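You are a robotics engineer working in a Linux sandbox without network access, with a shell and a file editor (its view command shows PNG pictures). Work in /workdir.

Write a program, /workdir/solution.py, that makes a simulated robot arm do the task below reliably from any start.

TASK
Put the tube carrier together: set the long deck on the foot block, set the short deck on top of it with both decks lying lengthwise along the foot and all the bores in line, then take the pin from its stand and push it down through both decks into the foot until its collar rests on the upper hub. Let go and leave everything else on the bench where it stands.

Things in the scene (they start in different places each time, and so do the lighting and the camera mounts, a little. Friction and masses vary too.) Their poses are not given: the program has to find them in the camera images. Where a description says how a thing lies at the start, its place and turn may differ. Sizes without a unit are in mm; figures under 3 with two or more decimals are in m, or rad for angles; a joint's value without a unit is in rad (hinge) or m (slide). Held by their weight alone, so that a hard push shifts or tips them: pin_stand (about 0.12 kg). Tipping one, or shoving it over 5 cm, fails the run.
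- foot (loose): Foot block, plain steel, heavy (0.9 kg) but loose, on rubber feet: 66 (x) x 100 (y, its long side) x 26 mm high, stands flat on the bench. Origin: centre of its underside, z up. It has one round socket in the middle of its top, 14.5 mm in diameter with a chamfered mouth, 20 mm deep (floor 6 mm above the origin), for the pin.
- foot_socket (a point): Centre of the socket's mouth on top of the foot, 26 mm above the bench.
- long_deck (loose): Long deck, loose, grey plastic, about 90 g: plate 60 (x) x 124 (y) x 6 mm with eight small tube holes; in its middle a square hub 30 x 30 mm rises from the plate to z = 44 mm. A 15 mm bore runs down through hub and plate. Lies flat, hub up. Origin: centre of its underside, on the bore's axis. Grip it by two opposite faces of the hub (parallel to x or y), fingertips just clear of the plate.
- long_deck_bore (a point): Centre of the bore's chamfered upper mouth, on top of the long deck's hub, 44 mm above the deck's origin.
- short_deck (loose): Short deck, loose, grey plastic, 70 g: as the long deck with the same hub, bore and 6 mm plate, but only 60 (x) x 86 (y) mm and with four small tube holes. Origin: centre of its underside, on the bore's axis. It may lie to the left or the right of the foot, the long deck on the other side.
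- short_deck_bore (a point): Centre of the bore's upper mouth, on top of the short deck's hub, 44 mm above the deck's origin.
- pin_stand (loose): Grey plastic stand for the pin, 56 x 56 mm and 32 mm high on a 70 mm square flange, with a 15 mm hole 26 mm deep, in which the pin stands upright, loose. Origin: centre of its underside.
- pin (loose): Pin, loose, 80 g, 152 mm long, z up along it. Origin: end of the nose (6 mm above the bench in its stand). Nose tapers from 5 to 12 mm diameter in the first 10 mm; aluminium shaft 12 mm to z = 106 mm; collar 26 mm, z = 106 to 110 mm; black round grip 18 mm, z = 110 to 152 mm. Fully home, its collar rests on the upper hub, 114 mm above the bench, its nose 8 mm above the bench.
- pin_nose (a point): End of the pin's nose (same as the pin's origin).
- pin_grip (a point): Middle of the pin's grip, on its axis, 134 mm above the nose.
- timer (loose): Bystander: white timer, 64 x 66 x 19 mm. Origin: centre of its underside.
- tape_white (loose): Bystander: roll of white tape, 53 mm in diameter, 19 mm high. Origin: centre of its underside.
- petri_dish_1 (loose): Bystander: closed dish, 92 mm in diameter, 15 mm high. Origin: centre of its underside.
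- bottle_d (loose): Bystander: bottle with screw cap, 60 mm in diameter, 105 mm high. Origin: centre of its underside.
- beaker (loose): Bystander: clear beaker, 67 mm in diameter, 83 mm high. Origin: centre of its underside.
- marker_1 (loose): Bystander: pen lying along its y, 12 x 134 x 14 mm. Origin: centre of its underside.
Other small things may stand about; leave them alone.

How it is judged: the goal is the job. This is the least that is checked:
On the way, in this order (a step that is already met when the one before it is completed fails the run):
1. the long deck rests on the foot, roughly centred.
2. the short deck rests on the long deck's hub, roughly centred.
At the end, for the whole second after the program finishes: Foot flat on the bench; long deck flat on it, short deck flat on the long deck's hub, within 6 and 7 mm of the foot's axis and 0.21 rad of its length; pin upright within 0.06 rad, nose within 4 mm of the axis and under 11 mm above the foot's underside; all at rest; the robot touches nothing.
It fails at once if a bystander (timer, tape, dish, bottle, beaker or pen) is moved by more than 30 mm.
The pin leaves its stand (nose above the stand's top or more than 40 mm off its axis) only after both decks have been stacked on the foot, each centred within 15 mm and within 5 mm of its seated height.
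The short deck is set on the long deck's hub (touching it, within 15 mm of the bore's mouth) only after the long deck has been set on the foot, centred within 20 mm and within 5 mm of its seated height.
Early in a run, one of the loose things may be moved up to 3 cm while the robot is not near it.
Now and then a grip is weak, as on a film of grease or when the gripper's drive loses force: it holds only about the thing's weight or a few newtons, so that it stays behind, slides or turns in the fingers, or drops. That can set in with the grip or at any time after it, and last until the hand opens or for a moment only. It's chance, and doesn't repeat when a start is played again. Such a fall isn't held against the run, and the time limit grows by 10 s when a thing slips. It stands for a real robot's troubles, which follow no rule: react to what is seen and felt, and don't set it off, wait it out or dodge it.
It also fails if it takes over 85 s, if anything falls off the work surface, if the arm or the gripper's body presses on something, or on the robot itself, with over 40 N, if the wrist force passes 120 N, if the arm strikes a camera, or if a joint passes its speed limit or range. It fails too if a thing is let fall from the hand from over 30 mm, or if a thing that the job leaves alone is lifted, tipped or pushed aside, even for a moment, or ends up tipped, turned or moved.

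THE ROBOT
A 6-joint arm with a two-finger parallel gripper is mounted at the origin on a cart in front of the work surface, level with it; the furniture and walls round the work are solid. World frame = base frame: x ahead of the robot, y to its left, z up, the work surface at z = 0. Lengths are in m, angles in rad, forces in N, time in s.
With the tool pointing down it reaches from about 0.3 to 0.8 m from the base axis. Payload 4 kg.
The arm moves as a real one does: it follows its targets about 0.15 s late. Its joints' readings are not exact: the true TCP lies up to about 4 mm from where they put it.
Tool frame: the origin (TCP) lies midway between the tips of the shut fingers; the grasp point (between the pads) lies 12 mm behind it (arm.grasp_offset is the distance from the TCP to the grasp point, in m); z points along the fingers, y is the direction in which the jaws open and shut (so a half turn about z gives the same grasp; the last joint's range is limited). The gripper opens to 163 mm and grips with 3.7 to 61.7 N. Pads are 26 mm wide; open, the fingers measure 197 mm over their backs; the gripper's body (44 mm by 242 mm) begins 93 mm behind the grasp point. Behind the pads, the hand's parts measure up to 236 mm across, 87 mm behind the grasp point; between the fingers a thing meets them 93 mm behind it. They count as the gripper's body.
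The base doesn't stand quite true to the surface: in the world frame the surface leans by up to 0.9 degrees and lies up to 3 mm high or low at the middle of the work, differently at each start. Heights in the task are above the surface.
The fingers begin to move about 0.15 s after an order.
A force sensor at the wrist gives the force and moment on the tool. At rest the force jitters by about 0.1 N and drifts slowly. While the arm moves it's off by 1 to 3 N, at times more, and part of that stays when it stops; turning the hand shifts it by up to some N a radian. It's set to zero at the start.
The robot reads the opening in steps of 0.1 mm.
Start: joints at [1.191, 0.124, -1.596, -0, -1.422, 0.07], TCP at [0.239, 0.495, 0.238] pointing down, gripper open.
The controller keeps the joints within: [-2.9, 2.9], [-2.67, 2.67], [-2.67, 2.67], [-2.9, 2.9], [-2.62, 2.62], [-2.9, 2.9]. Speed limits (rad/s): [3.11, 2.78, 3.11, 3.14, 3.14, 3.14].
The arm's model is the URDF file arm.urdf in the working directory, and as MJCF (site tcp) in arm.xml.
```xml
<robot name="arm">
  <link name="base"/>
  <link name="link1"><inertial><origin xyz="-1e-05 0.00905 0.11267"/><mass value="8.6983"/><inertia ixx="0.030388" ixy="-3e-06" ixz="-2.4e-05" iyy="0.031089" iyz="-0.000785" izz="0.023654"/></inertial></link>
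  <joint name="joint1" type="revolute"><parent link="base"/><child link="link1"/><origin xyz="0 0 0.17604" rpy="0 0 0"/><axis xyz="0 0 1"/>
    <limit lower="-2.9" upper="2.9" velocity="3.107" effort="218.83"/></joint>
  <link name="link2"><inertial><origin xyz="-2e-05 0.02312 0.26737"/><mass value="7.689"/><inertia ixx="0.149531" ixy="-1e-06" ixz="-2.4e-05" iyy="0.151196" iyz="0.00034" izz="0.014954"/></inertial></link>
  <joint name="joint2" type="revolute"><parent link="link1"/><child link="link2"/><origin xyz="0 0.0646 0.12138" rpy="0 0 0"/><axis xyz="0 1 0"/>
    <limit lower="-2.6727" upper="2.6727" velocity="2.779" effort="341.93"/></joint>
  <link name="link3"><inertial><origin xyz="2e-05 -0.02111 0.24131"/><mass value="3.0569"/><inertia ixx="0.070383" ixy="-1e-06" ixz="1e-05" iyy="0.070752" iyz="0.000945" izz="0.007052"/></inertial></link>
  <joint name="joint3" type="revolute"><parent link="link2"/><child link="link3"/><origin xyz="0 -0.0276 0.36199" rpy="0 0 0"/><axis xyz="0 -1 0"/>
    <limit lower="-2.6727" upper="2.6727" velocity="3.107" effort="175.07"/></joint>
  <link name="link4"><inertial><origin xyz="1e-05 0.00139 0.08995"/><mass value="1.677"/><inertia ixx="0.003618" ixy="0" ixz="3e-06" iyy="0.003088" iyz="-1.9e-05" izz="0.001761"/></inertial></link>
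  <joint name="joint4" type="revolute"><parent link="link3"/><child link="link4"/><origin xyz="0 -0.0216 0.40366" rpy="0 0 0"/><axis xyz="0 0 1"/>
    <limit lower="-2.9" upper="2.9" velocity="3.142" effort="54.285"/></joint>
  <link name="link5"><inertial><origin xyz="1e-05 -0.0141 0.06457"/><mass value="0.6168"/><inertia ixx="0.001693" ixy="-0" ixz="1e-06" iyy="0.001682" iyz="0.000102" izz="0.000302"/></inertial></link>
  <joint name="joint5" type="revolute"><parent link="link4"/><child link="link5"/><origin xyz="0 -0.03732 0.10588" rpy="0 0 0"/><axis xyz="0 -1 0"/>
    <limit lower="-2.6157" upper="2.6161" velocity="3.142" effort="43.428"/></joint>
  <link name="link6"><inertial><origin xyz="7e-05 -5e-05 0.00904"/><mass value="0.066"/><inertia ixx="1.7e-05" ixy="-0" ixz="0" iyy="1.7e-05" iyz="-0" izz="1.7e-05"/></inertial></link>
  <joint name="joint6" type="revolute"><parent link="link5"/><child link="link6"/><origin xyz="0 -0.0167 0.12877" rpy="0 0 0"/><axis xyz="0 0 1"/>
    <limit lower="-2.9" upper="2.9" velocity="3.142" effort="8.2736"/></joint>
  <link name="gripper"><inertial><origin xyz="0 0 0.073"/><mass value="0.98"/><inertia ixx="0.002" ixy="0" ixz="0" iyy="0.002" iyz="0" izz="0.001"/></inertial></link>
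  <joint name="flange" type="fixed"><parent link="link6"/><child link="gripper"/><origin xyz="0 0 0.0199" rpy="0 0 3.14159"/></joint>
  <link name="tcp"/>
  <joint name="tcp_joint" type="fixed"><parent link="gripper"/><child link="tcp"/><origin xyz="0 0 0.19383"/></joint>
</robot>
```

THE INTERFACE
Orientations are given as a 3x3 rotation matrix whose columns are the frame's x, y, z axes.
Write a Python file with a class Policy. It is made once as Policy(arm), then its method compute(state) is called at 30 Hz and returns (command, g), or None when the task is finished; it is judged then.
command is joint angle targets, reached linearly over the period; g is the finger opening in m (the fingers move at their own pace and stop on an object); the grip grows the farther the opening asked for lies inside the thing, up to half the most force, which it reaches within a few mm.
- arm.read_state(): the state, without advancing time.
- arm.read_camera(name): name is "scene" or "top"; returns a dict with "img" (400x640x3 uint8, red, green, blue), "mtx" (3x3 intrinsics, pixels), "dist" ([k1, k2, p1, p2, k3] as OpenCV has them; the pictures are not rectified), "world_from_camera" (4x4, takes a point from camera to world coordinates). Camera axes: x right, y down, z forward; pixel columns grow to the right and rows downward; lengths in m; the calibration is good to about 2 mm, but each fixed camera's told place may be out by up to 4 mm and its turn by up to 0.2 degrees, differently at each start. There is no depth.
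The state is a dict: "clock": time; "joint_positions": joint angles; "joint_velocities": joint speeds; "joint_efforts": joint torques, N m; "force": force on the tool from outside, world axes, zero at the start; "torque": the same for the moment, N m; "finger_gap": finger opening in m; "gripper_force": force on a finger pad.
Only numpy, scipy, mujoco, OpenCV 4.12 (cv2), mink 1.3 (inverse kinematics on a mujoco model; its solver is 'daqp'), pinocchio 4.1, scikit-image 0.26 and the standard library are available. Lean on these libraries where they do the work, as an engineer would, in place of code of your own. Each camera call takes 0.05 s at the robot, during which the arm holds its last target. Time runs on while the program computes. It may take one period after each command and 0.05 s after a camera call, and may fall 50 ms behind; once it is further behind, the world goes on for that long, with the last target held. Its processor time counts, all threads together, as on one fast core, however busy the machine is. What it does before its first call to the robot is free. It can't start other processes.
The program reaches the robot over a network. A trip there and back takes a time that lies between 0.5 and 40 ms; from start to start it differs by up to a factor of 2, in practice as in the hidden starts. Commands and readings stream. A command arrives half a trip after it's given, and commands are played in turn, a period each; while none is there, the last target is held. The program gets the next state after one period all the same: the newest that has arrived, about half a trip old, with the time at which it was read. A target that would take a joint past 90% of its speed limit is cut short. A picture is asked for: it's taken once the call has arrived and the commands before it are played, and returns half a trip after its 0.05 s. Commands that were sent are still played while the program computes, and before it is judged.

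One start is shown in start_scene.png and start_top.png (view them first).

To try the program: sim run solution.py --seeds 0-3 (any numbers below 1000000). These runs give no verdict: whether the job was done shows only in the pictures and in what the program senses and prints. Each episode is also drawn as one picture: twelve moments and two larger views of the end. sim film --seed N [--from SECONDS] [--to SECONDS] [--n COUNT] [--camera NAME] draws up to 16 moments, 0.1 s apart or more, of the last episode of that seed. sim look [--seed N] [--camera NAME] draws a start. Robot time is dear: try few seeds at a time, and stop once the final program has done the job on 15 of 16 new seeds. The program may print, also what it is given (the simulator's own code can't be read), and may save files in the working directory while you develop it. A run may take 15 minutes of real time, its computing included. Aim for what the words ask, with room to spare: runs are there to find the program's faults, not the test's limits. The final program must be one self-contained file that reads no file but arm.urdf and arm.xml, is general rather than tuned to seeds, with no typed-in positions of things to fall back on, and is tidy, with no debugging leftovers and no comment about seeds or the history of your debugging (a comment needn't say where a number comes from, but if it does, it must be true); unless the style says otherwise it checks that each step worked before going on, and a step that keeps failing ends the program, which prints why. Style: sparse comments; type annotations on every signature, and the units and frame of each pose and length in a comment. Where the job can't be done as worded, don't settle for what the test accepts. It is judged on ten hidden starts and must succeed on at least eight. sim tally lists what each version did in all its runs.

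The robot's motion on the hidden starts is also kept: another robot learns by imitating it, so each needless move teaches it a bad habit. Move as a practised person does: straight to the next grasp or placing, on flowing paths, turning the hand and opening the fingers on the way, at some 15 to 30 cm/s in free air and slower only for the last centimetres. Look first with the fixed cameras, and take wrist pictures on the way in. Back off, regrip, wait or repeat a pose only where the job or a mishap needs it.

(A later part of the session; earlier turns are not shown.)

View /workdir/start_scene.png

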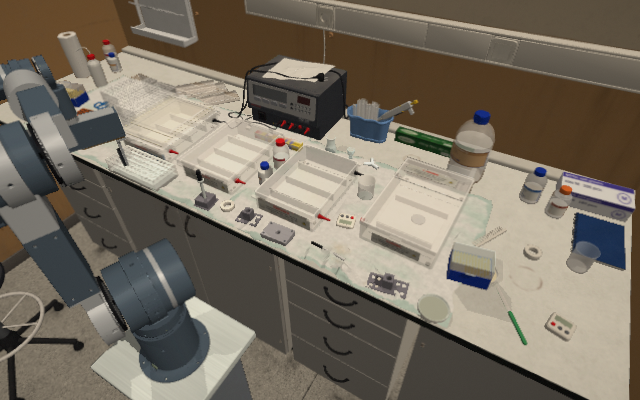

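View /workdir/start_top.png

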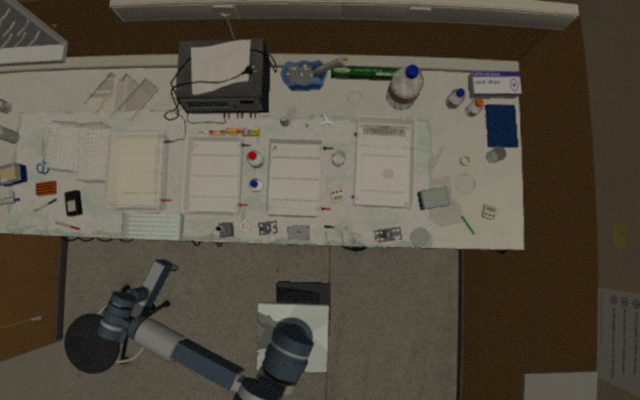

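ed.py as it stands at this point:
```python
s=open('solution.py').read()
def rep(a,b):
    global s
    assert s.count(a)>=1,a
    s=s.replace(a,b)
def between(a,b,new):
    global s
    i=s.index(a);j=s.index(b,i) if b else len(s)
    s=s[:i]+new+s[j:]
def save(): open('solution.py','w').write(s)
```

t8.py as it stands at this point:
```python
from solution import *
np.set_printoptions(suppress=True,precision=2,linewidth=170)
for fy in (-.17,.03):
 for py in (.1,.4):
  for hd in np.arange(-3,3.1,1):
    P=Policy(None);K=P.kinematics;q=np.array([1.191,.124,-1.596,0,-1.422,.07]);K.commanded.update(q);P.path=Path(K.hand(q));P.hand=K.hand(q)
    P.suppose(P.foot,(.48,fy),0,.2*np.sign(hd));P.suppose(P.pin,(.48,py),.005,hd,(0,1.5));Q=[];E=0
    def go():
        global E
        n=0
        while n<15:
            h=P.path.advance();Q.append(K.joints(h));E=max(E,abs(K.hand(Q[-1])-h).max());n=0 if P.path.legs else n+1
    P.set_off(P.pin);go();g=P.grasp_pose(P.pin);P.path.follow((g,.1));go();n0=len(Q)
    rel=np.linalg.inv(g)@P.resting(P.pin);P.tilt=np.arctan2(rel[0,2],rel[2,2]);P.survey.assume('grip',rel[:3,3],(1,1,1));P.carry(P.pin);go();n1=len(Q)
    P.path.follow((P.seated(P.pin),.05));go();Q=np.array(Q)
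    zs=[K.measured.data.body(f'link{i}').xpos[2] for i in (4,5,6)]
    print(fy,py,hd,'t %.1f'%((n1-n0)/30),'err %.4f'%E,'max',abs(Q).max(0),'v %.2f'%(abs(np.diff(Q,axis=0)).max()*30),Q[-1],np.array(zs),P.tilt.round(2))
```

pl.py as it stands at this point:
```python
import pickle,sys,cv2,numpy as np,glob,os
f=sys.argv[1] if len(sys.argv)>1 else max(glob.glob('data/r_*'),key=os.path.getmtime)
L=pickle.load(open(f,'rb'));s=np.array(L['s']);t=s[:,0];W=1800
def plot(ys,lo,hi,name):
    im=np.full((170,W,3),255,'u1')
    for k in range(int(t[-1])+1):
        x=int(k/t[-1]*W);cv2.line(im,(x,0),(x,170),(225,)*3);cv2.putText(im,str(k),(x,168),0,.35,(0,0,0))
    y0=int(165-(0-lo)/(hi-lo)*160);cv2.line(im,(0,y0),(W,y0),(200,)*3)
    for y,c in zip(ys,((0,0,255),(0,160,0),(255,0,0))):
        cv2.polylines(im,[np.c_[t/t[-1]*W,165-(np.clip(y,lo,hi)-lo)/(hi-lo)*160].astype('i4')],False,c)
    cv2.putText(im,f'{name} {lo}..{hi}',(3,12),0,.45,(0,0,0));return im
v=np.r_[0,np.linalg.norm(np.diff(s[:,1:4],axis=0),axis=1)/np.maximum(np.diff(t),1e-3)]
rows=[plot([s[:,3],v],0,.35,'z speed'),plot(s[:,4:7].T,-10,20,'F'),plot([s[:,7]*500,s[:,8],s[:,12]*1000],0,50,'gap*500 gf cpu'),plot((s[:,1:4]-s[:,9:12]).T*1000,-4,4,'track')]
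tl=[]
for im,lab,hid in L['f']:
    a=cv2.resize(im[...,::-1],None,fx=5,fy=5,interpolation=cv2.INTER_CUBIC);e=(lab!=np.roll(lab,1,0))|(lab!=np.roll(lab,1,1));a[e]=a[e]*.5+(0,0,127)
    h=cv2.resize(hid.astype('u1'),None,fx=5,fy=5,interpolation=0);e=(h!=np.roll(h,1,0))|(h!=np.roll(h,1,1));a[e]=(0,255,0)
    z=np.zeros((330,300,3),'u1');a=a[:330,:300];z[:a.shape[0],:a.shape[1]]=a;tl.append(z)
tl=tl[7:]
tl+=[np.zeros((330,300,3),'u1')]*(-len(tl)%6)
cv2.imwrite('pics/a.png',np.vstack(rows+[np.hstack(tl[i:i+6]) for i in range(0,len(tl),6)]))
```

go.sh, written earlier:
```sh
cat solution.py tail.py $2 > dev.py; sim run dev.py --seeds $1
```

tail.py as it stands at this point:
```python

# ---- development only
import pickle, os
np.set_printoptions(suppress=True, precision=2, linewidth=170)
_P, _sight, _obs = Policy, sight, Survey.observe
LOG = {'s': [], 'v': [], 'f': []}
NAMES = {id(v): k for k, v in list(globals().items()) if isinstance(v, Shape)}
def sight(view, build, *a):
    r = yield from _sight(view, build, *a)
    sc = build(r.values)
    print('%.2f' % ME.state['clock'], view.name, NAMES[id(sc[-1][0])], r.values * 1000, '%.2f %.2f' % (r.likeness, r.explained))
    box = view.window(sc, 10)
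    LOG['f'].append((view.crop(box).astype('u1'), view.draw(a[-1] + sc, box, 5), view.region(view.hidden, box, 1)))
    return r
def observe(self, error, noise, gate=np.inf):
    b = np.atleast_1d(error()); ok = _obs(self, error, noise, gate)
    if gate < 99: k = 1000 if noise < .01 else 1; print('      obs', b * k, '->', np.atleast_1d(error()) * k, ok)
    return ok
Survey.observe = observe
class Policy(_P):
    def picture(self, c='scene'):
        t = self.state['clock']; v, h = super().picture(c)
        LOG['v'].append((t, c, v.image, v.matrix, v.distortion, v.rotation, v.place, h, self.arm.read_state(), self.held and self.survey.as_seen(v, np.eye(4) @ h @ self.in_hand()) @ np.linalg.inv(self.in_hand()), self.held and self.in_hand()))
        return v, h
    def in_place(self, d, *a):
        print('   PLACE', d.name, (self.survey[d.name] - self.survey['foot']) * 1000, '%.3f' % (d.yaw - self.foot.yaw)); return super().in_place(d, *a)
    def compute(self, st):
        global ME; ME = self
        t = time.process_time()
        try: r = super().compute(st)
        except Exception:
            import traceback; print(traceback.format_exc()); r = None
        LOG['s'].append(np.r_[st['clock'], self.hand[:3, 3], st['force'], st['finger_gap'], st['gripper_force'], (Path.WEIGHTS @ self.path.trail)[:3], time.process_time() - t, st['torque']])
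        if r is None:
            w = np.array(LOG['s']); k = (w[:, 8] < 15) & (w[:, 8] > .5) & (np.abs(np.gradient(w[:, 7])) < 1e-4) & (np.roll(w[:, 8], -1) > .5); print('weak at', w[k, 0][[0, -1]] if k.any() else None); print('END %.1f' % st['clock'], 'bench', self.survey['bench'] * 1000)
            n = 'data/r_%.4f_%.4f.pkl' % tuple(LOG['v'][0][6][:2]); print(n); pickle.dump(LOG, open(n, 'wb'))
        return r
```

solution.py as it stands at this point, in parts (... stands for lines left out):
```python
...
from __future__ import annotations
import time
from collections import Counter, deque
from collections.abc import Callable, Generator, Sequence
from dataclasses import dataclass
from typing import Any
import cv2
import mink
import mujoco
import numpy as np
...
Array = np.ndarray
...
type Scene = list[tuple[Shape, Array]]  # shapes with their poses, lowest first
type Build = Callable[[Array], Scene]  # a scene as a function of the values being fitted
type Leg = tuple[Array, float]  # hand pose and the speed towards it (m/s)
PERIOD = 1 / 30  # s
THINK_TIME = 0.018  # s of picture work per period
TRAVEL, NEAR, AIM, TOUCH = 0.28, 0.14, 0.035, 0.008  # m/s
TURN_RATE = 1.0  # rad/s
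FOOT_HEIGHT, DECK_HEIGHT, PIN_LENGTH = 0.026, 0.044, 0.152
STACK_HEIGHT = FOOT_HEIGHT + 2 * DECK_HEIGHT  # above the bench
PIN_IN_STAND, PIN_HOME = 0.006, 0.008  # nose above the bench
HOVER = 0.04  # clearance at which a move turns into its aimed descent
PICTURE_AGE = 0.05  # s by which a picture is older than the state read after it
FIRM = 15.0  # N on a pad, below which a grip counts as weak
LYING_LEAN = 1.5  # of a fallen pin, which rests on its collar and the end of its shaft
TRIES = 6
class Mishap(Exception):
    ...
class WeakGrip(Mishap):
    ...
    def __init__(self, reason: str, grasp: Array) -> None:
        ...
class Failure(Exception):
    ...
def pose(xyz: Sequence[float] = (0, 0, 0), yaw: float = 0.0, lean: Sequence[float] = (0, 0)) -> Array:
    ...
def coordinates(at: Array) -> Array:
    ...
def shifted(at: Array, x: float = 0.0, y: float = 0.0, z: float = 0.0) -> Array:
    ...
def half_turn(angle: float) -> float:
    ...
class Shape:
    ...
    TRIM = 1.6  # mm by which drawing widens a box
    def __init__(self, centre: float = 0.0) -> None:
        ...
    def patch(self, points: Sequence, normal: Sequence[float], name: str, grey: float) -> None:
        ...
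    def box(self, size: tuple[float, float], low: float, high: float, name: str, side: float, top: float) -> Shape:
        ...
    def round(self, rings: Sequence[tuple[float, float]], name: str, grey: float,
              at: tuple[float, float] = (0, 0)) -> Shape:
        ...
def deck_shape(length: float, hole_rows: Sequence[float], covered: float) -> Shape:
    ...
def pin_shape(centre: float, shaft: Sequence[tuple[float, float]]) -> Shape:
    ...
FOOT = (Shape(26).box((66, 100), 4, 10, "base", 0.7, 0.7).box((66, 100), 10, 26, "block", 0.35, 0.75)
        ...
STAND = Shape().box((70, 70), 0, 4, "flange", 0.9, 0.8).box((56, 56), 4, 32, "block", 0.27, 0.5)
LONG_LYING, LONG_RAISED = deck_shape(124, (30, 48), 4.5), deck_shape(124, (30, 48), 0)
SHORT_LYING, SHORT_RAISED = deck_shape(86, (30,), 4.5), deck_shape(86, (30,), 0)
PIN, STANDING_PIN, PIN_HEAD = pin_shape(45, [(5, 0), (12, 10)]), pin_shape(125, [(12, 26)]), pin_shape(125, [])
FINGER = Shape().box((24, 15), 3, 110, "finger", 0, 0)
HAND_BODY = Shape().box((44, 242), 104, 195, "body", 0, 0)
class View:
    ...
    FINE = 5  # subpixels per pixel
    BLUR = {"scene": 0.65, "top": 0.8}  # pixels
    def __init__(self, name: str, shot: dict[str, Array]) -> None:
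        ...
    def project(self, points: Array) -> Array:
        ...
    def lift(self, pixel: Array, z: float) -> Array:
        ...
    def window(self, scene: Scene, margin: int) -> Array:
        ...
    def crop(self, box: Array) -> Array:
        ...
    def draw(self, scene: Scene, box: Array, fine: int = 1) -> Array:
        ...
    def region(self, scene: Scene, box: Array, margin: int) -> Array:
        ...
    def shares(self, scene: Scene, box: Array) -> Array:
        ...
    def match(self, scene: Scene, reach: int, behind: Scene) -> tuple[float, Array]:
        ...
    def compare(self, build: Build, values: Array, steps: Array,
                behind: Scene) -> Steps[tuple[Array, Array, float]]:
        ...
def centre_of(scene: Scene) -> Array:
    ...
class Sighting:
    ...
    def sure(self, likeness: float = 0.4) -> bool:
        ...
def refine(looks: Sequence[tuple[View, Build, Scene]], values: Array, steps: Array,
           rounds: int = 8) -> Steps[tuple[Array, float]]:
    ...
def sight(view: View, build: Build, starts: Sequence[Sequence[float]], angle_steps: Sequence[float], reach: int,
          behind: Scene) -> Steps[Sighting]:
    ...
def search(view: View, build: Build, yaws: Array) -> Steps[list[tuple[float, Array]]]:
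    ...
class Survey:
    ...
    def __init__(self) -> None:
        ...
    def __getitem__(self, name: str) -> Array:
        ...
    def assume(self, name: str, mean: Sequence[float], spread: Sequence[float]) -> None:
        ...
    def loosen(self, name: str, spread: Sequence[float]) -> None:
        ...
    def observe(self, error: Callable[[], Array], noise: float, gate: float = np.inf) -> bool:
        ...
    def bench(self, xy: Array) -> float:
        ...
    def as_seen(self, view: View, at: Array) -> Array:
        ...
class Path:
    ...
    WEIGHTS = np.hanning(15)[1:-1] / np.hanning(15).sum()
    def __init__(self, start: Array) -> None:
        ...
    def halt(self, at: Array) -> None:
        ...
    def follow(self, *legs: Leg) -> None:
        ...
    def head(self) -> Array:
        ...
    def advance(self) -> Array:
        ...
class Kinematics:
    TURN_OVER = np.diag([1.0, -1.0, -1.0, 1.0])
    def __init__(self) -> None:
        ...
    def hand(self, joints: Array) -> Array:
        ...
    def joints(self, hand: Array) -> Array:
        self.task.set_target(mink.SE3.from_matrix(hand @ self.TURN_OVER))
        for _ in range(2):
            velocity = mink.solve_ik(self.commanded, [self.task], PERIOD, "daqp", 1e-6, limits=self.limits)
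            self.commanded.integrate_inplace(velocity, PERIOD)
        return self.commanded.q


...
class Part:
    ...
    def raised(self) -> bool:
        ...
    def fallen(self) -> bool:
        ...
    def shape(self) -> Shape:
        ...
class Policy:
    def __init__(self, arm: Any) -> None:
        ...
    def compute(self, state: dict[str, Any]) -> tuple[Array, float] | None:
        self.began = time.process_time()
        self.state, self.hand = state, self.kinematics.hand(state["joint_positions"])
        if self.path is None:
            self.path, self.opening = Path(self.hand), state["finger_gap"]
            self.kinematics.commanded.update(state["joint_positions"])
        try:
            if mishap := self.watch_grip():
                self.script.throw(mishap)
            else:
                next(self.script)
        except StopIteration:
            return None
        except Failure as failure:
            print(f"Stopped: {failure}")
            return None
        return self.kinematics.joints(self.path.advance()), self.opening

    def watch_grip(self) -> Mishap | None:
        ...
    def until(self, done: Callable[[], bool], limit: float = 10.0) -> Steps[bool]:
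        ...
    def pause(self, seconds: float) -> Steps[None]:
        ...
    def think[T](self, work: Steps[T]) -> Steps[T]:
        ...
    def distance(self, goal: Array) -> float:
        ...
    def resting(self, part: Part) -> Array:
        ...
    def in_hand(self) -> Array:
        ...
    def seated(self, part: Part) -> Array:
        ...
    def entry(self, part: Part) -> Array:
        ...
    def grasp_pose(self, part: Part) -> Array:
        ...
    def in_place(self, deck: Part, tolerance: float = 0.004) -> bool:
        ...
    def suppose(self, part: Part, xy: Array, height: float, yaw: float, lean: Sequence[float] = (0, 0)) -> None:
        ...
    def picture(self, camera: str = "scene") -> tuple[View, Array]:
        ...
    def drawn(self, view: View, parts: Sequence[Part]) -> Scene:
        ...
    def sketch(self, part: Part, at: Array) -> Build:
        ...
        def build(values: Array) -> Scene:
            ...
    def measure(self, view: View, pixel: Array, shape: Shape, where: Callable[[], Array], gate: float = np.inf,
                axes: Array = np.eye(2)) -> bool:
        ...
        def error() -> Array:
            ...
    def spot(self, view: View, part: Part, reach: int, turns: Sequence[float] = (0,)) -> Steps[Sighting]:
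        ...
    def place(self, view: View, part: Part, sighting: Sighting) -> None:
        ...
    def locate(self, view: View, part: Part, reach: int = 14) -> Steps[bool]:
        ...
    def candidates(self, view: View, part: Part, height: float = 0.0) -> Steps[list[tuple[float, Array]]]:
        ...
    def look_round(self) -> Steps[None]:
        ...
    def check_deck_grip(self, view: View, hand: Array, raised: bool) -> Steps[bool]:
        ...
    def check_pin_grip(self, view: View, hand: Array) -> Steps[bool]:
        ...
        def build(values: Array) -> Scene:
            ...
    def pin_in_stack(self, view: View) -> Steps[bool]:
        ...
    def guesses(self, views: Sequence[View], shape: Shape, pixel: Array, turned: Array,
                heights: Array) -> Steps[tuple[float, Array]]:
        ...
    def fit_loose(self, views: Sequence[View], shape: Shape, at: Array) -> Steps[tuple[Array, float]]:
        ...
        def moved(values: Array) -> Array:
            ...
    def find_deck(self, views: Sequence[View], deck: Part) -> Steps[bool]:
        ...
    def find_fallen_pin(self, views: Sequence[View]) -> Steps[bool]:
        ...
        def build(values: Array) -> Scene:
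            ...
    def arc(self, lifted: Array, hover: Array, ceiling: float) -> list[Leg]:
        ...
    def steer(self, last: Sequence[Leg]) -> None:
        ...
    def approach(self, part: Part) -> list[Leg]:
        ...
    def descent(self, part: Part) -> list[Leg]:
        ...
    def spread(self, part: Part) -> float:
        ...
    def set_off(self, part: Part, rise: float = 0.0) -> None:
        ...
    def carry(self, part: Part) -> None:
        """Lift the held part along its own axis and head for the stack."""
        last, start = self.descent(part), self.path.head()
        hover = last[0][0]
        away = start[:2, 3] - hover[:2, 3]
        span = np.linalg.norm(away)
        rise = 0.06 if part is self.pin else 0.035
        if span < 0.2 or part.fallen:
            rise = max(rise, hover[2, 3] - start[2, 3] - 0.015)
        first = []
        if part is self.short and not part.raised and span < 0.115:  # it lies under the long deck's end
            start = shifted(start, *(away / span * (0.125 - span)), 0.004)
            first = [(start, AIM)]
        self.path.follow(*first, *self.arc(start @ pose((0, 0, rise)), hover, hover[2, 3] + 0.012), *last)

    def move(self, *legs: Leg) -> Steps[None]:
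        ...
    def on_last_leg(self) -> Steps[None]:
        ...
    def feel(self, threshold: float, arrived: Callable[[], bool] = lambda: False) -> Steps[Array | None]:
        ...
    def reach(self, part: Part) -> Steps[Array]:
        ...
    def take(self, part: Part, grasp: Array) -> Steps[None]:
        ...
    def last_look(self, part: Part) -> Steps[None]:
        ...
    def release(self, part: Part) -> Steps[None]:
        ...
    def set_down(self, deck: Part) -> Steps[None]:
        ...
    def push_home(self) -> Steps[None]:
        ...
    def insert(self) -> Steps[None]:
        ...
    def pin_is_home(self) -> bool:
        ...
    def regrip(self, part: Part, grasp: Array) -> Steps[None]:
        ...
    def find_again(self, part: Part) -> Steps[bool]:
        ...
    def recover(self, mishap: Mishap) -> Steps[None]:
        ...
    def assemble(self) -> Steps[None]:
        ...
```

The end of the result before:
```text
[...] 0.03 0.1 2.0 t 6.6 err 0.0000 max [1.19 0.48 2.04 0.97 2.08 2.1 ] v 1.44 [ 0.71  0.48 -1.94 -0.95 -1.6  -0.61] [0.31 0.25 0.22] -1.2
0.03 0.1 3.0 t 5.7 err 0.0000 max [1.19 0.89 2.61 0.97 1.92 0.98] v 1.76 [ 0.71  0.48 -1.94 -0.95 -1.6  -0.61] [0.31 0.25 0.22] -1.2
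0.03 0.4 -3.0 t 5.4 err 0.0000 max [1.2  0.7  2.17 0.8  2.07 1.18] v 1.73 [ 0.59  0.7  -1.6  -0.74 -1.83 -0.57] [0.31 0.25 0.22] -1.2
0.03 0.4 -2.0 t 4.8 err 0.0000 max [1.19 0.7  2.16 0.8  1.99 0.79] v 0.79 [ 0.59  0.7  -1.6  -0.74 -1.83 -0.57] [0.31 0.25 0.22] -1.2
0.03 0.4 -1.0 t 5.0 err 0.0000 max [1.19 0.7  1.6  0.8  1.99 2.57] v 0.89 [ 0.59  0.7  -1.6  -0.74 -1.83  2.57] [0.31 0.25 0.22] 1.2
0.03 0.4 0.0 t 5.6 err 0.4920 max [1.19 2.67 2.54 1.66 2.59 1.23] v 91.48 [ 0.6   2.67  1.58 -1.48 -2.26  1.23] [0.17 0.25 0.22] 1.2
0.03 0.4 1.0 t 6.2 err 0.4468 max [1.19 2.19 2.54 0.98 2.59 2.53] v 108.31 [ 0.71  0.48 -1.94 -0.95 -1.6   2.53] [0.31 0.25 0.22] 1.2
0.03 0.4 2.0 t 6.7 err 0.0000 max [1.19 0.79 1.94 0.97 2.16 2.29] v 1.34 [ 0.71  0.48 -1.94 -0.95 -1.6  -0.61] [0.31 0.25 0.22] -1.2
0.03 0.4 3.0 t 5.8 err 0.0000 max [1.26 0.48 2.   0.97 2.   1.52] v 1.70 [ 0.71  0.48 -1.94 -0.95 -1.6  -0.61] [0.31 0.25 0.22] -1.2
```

```bash
cd /workdir; python - <<'E'
from ed import *
between('''        if span < 0.2 or part.fallen:''','    def move(','''        if span < 0.2:
            rise = max(rise, hover[2, 3] - start[2, 3] - 0.015)
        first, lifted = [], start @ pose((0, 0, rise))
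        if part.fallen:  # there's only room to turn it upright high up and near the stack
            first = [(shifted(start, z=0.16), NEAR)]
            lifted = shifted(start, *(away * (min(1.0, 0.12 / span) - 1)), hover[2, 3] - start[2, 3])
        elif part is self.short and not part.raised and span < 0.115:  # it lies under the long deck's end
            first = [(shifted(start, *(away / span * (0.125 - span)), 0.004), AIM)]
            lifted = shifted(first[0][0], z=rise)
        self.path.follow(*first, *self.arc(lifted, hover, hover[2, 3] + 0.012), *last)

''')
rep('''        return self.commanded.q
''','''        if np.linalg.norm(self.task.compute_error(self.commanded)) > 0.003:
            raise Failure("the way leads out of the arm's reach")
        return self.commanded.q
''')
rep('''                next(self.script)
''','''                next(self.script)
            return self.kinematics.joints(self.path.advance()), self.opening
''')
rep('''            return None
        return self.kinematics.joints(self.path.advance()), self.opening
''','''            return None
''')
save()
E
python t8.py | awk '{print $1,$2,$3,$5,$7,$9,$10,$11,$12,$13,$14,$15,$16,$17}'
cat > x2.py <<'E'

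_P2=Policy
class Policy(_P2):
    done=(); n=0
    def compute(self, st):
        h=self.held
        if h and h.name in DROPS and h.name not in self.done and self.lifted_from is None:
            d=np.linalg.norm((self.hand-self.seated(h))[:2,3]); z=(self.hand-self.entry(h))[2,3]
            if DROPS[h.name](d,z,self.hand[2,3]):
                self.done+=(h.name,); self.n=5; self.w=h.width+.002; print('FORCED DROP',h.name,st['clock'],self.hand[:3,3])
        r=super().compute(st)
        if r and self.n: self.n-=1; return r[0],self.w
        return r
E
(cat x2.py; echo "DROPS={'long deck':lambda d,z,Z:d<.12,'short deck':lambda d,z,Z:d<.012,'pin':lambda d,z,Z:d<.36}") > x3.py
sed -i "s/print('%.2f' % ME.state/ME.state['clock'] > 2.2 and print('%.2f' % ME.state/; s/if gate < 99:/if gate < 99 and ME.state['clock'] > 2.2:/" tail.py
sh go.sh 3-4 x3.py
```

```text
-0.17 0.1 -3.0 6.0 0.0000 [1.19 0.75 2.66 1. 1.82 0.89] v 0.86 [
-0.17 0.1 -2.0 5.0 0.0000 [1.19 0.53 2.3 1. 1.73 1.57] v 1.07 [
-0.17 0.1 -1.0 5.2 0.0000 [1.19 0.53 1.88 1. 1.73 2.5 ] v 1.10
-0.17 0.1 0.0 6.3 0.0000 [1.19 0.79 2.15 1.1 1.81 2.5 ] v 1.54
-0.17 0.1 1.0 7.5 0.0000 [1.19 0.67 2.38 1.25 1.65 2.5 ] v 2.00
-0.17 0.1 2.0 8.0 0.0000 [1.19 0.36 2.24 1.25 1.93 2.1 ] v 1.44
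-0.17 0.1 3.0 6.7 0.0000 [1.19 0.67 2.61 1.25 1.77 1.01] v 1.01 [
-0.17 0.4 -3.0 7.8 0.0000 [1.19 0.53 2.2 1. 1.82 1.18] v 1.05 [
-0.17 0.4 -2.0 6.6 0.0000 [1.19 0.53 2.16 1. 1.73 1.4 ] v 0.97
-0.17 0.4 -1.0 6.9 0.0000 [1.19 0.59 1.9 1. 1.73 2.5 ] v 1.09
-0.17 0.4 0.0 8.2 0.0000 [1.19 1.12 2.16 1.1 1.84 2.5 ] v 1.53
-0.17 0.4 1.0 9.5 0.0000 [1.19 1.39 2.38 1.25 2. 2.5 ] v 1.99
-0.17 0.4 2.0 10.0 0.0000 [1.19 0.79 2.24 1.25 1.93 2.29] v 1.43 [
-0.17 0.4 3.0 8.6 0.0000 [1.19 0.5 2.24 1.25 1.77 1.52] v 1.18 [
0.03 0.1 -3.0 5.4 0.0000 [1.19 0.76 2.66 0.8 2.01 0.74] v 0.99 [
0.03 0.1 -2.0 4.9 0.0000 [1.19 0.7 2.3 0.8 1.99 1.57] v 1.07 [
0.03 0.1 -1.0 5.1 0.0000 [1.19 0.7 1.82 0.8 1.99 2.57] v 1.19 [
0.03 0.1 0.0 5.6 0.0000 [1.19 0.79 1.93 0.89 1.87 2.54] v 1.43 [
0.03 0.1 1.0 6.4 0.0000 [1.19 0.67 2.2 0.98 1.75 2.53] v 1.66 [
0.03 0.1 2.0 6.9 0.0000 [1.19 0.48 2.04 0.97 2.05 2.1 ] v 1.38
0.03 0.1 3.0 5.9 0.0000 [1.19 0.66 2.61 0.97 1.91 0.97] v 1.32 [
0.03 0.4 -3.0 6.5 0.0000 [1.19 0.7 2.17 0.8 2.02 1.18] v 1.05 [
0.03 0.4 -2.0 5.4 0.0000 [1.19 0.7 2.16 0.8 1.99 0.94] v 0.79 [
0.03 0.4 -1.0 5.6 0.0000 [1.19 0.7 1.69 0.8 1.99 2.57] v 0.99 [
0.03 0.4 0.0 6.9 0.0000 [1.19 1.12 1.95 0.89 1.87 2.54] v 1.34 [
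0.03 0.4 1.0 8.1 0.0000 [1.19 1.39 2.21 0.98 2. 2.53] v 1.64 [
0.03 0.4 2.0 8.7 0.0000 [1.19 0.79 1.94 0.97 2.06 2.29] v 1.36 [
0.03 0.4 3.0 7.3 0.0000 [1.19 0.48 2.04 0.97 1.93 1.52] v 1.32 [
seed 3: ran (47.72 s)
  peaks (forces smoothed over 0.04 s; joint_speed as a share of its limit): {'wrist_N': 14.2, 'joint_speed': 0.33}
  printed:
    4.88 scene LONG_LYING [1.05 0.3  4.46] 0.90 0.81
    6.33 scene LONG_LYING [ 0.02 -0.54] 0.88 0.74
          obs [-0.16 -0.07] -> [-0.01  0.  ] True
    6.43 scene FOOT [-0.   -0.03  0.05] 0.84 0.88
    FORCED DROP long deck 7.5333 [ 0.48 -0.25  0.09]
    Trying again: the long deck slipped out of the hand
    8.87 scene LONG_LYING [  7.81   6.93 -91.8 ] 0.35 0.20
    11.05 scene LONG_RAISED [  5.27 -23.19 365.25] 0.44 0.58
       PLACE long deck [ 10.74 -52.76] -0.001
    17.23 scene FOOT [ 6.34  2.32 24.17] 0.65 0.79
    17.33 scene LONG_RAISED [ 1.71 -0.15] 0.73 0.72
          obs [-0.32 -0.72] -> [-0.05 -0.07] True
          obs [-1.69] -> [-0.46] True
    20.52 scene SHORT_LYING [ 1.76  0.98 10.91] 0.82 0.68
    20.66 scene LONG_RAISED [ 0.05 -0.74  0.03] 0.85 0.89
       PLACE long deck [ 0.71 -0.31] 0.000
    21.92 scene SHORT_LYING [ 0.86 -0.2 ] 0.73 0.38
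    FORCED DROP short deck 23.7833 [ 0.47 -0.12  0.13]
    24.02 scene SHORT_RAISED [-0.84  1.7 ] 0.82 0.78
          obs [0.59 0.06] -> [0.18 0.04] True
    Trying again: the short deck slipped out of the hand
    25.11 scene SHORT_LYING [ 34.36  15.65 140.77] -0.26 0.66
    27.16 scene SHORT_RAISED [  5.12  -7.76 -66.62] 0.78 0.86
    29.19 scene SHORT_RAISED [-1.75 -1.02  2.33] 0.78 0.86
       PLACE short deck [ 5.2  -7.79] -0.066
    32.98 scene SHORT_RAISED [-0.5  -0.05] 0.81 0.75
          obs [ 0.07 -0.1 ] -> [ 0.01 -0.01] True
          obs [0.21] -> [0.07] True
    38.17 scene STANDING_PIN [ -0.15   0.01  -1.65 -57.03  -4.53] 0.88 0.87
    38.31 scene SHORT_RAISED [ 0.44 -0.89 15.54] 0.75 0.87
       PLACE short deck [ 0.54 -0.94] 0.016
    FORCED DROP pin 41.4083 [0.48 0.22 0.29]
    Trying again: the pin slipped out of the hand
    42.73 scene PIN_HEAD [-5.12 -3.44] 0.50 0.77
    42.97 scene STANDING_PIN [  -0.79   -1.31   -2.74 -223.81   96.42] 0.01 0.72
    fallen 0.2708118036389351 0.2500561410704011 [ 0.6   0.58  0.01  1.81 -0.11  1.18] [-0.3   0.87  0.38] 0.006118323669123431
    Stopped: the pin slipped out of the hand, and the pin can't be found lying so that it can be gripped
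    weak at None
    END 46.4 bench [-0.11 -0.35  3.11]
    data/r_-0.2516_-0.6077.pkl
seed 4: ran (53.62 s)
  peaks (forces smoothed over 0.04 s; joint_speed as a share of its limit): {'wrist_N': 24.67, 'joint_speed': 0.31}
  printed:
    4.86 scene LONG_LYING [ 0.31  0.09 -7.  ] 0.95 0.91
    6.28 scene LONG_LYING [0.12 0.15] 0.95 0.91
          obs [0.03 0.05] -> [-0.    0.01] True
    6.38 scene FOOT [0.05 0.02 0.15] 0.88 0.86
    FORCED DROP long deck 7.55 [ 0.5 -0.2  0.1]
    Trying again: the long deck slipped out of the hand
    8.87 scene LONG_LYING [ -13.36   -9.45 -123.68] 0.22 0.30
    11.11 scene LONG_RAISED [ 11.19 -41.9   63.04] 0.66 0.72
    12.78 scene LONG_RAISED [0.52 0.3  2.9 ] 0.79 0.87
       PLACE long deck [ 10.27 -46.97] 0.067
    16.85 scene FOOT [4.1  2.59 6.68] 0.87 0.91
    16.88 scene LONG_RAISED [0.49 0.67] 0.81 0.85
          obs [0.09 0.18] -> [0.01 0.02] True
          obs [-0.63] -> [-0.17] True
    20.67 scene SHORT_LYING [ -0.19   0.24 -12.63] 0.88 0.86
    20.77 scene LONG_RAISED [-0.92 -0.14  8.88] 0.90 0.89
       PLACE long deck [-0.43  0.25] 0.009
    22.05 scene SHORT_LYING [0.46 0.39] 0.81 0.71
          obs [0.   0.12] -> [-0.01  0.03] True
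    FORCED DROP short deck 24.0833 [ 0.48 -0.08  0.13]
    24.31 scene SHORT_RAISED [2.53 1.87] 0.83 0.86
          obs [0.06 0.73] -> [0.08 0.17] True
          obs [-34.38] -> [-34.38] False
    28.06 scene STANDING_PIN [ -0.24   0.27 -13.13  76.3   10.42] 0.86 0.84
    28.16 scene SHORT_RAISED [-1.18 -3.52  7.06] 0.66 0.82
       PLACE short deck [ 1.86 -3.04] 0.007
    FORCED DROP pin 30.9583 [0.48 0.27 0.29]
    Trying again: the pin slipped out of the hand
    32.28 scene PIN_HEAD [-9.99 -7.3 ] 0.48 0.70
    32.55 scene STANDING_PIN [ -1.18  -1.66  24.31 113.28  31.14] -0.07 0.80
    fallen 0.8013566434383392 0.7332049222975704 [ 0.48  0.15 -0.   -1.6  -0.2   1.4 ] [ 0.1  -0.98  0.15] -0.003290486690151236
    38.41 scene SHORT_RAISED [ 1.21  0.72 -8.9 ] 0.75 0.84
       PLACE short deck [ 3.08 -2.32] -0.002
    43.89 scene PIN [ -6.15  -0.   -23.67] 0.79 0.82
    left 0.10706304472957731 [-0.21 -0.13  5.22]
    The pin is stopped 107 mm short
    left 0.054598114364180744 [-1.6   0.91  4.28]
    The pin is stopped 55 mm short
    left 0.001794887765906722 [0.81 0.96 4.76]
    52.32 scene PIN_HEAD [ 1.33 -0.95] 0.77 0.73
    The carrier is assembled
    weak at [24.41 24.41]
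    END 52.3 bench [ 4.08 -0.66  0.55]
    data/r_-0.2197_-0.5889.pkl
seed 3 drawn, picture: /workdir/pics/film_18_3.png
seed 4 drawn, picture: /workdir/pics/film_18_4.png
2 run
```

View /workdir/pics/film_18_3.png

View /workdir/pics/film_18_4.png

```bash
cd /workdir; python pl.py data/r_-0.2197_-0.5889.pkl
```

View /workdir/pics/a.png

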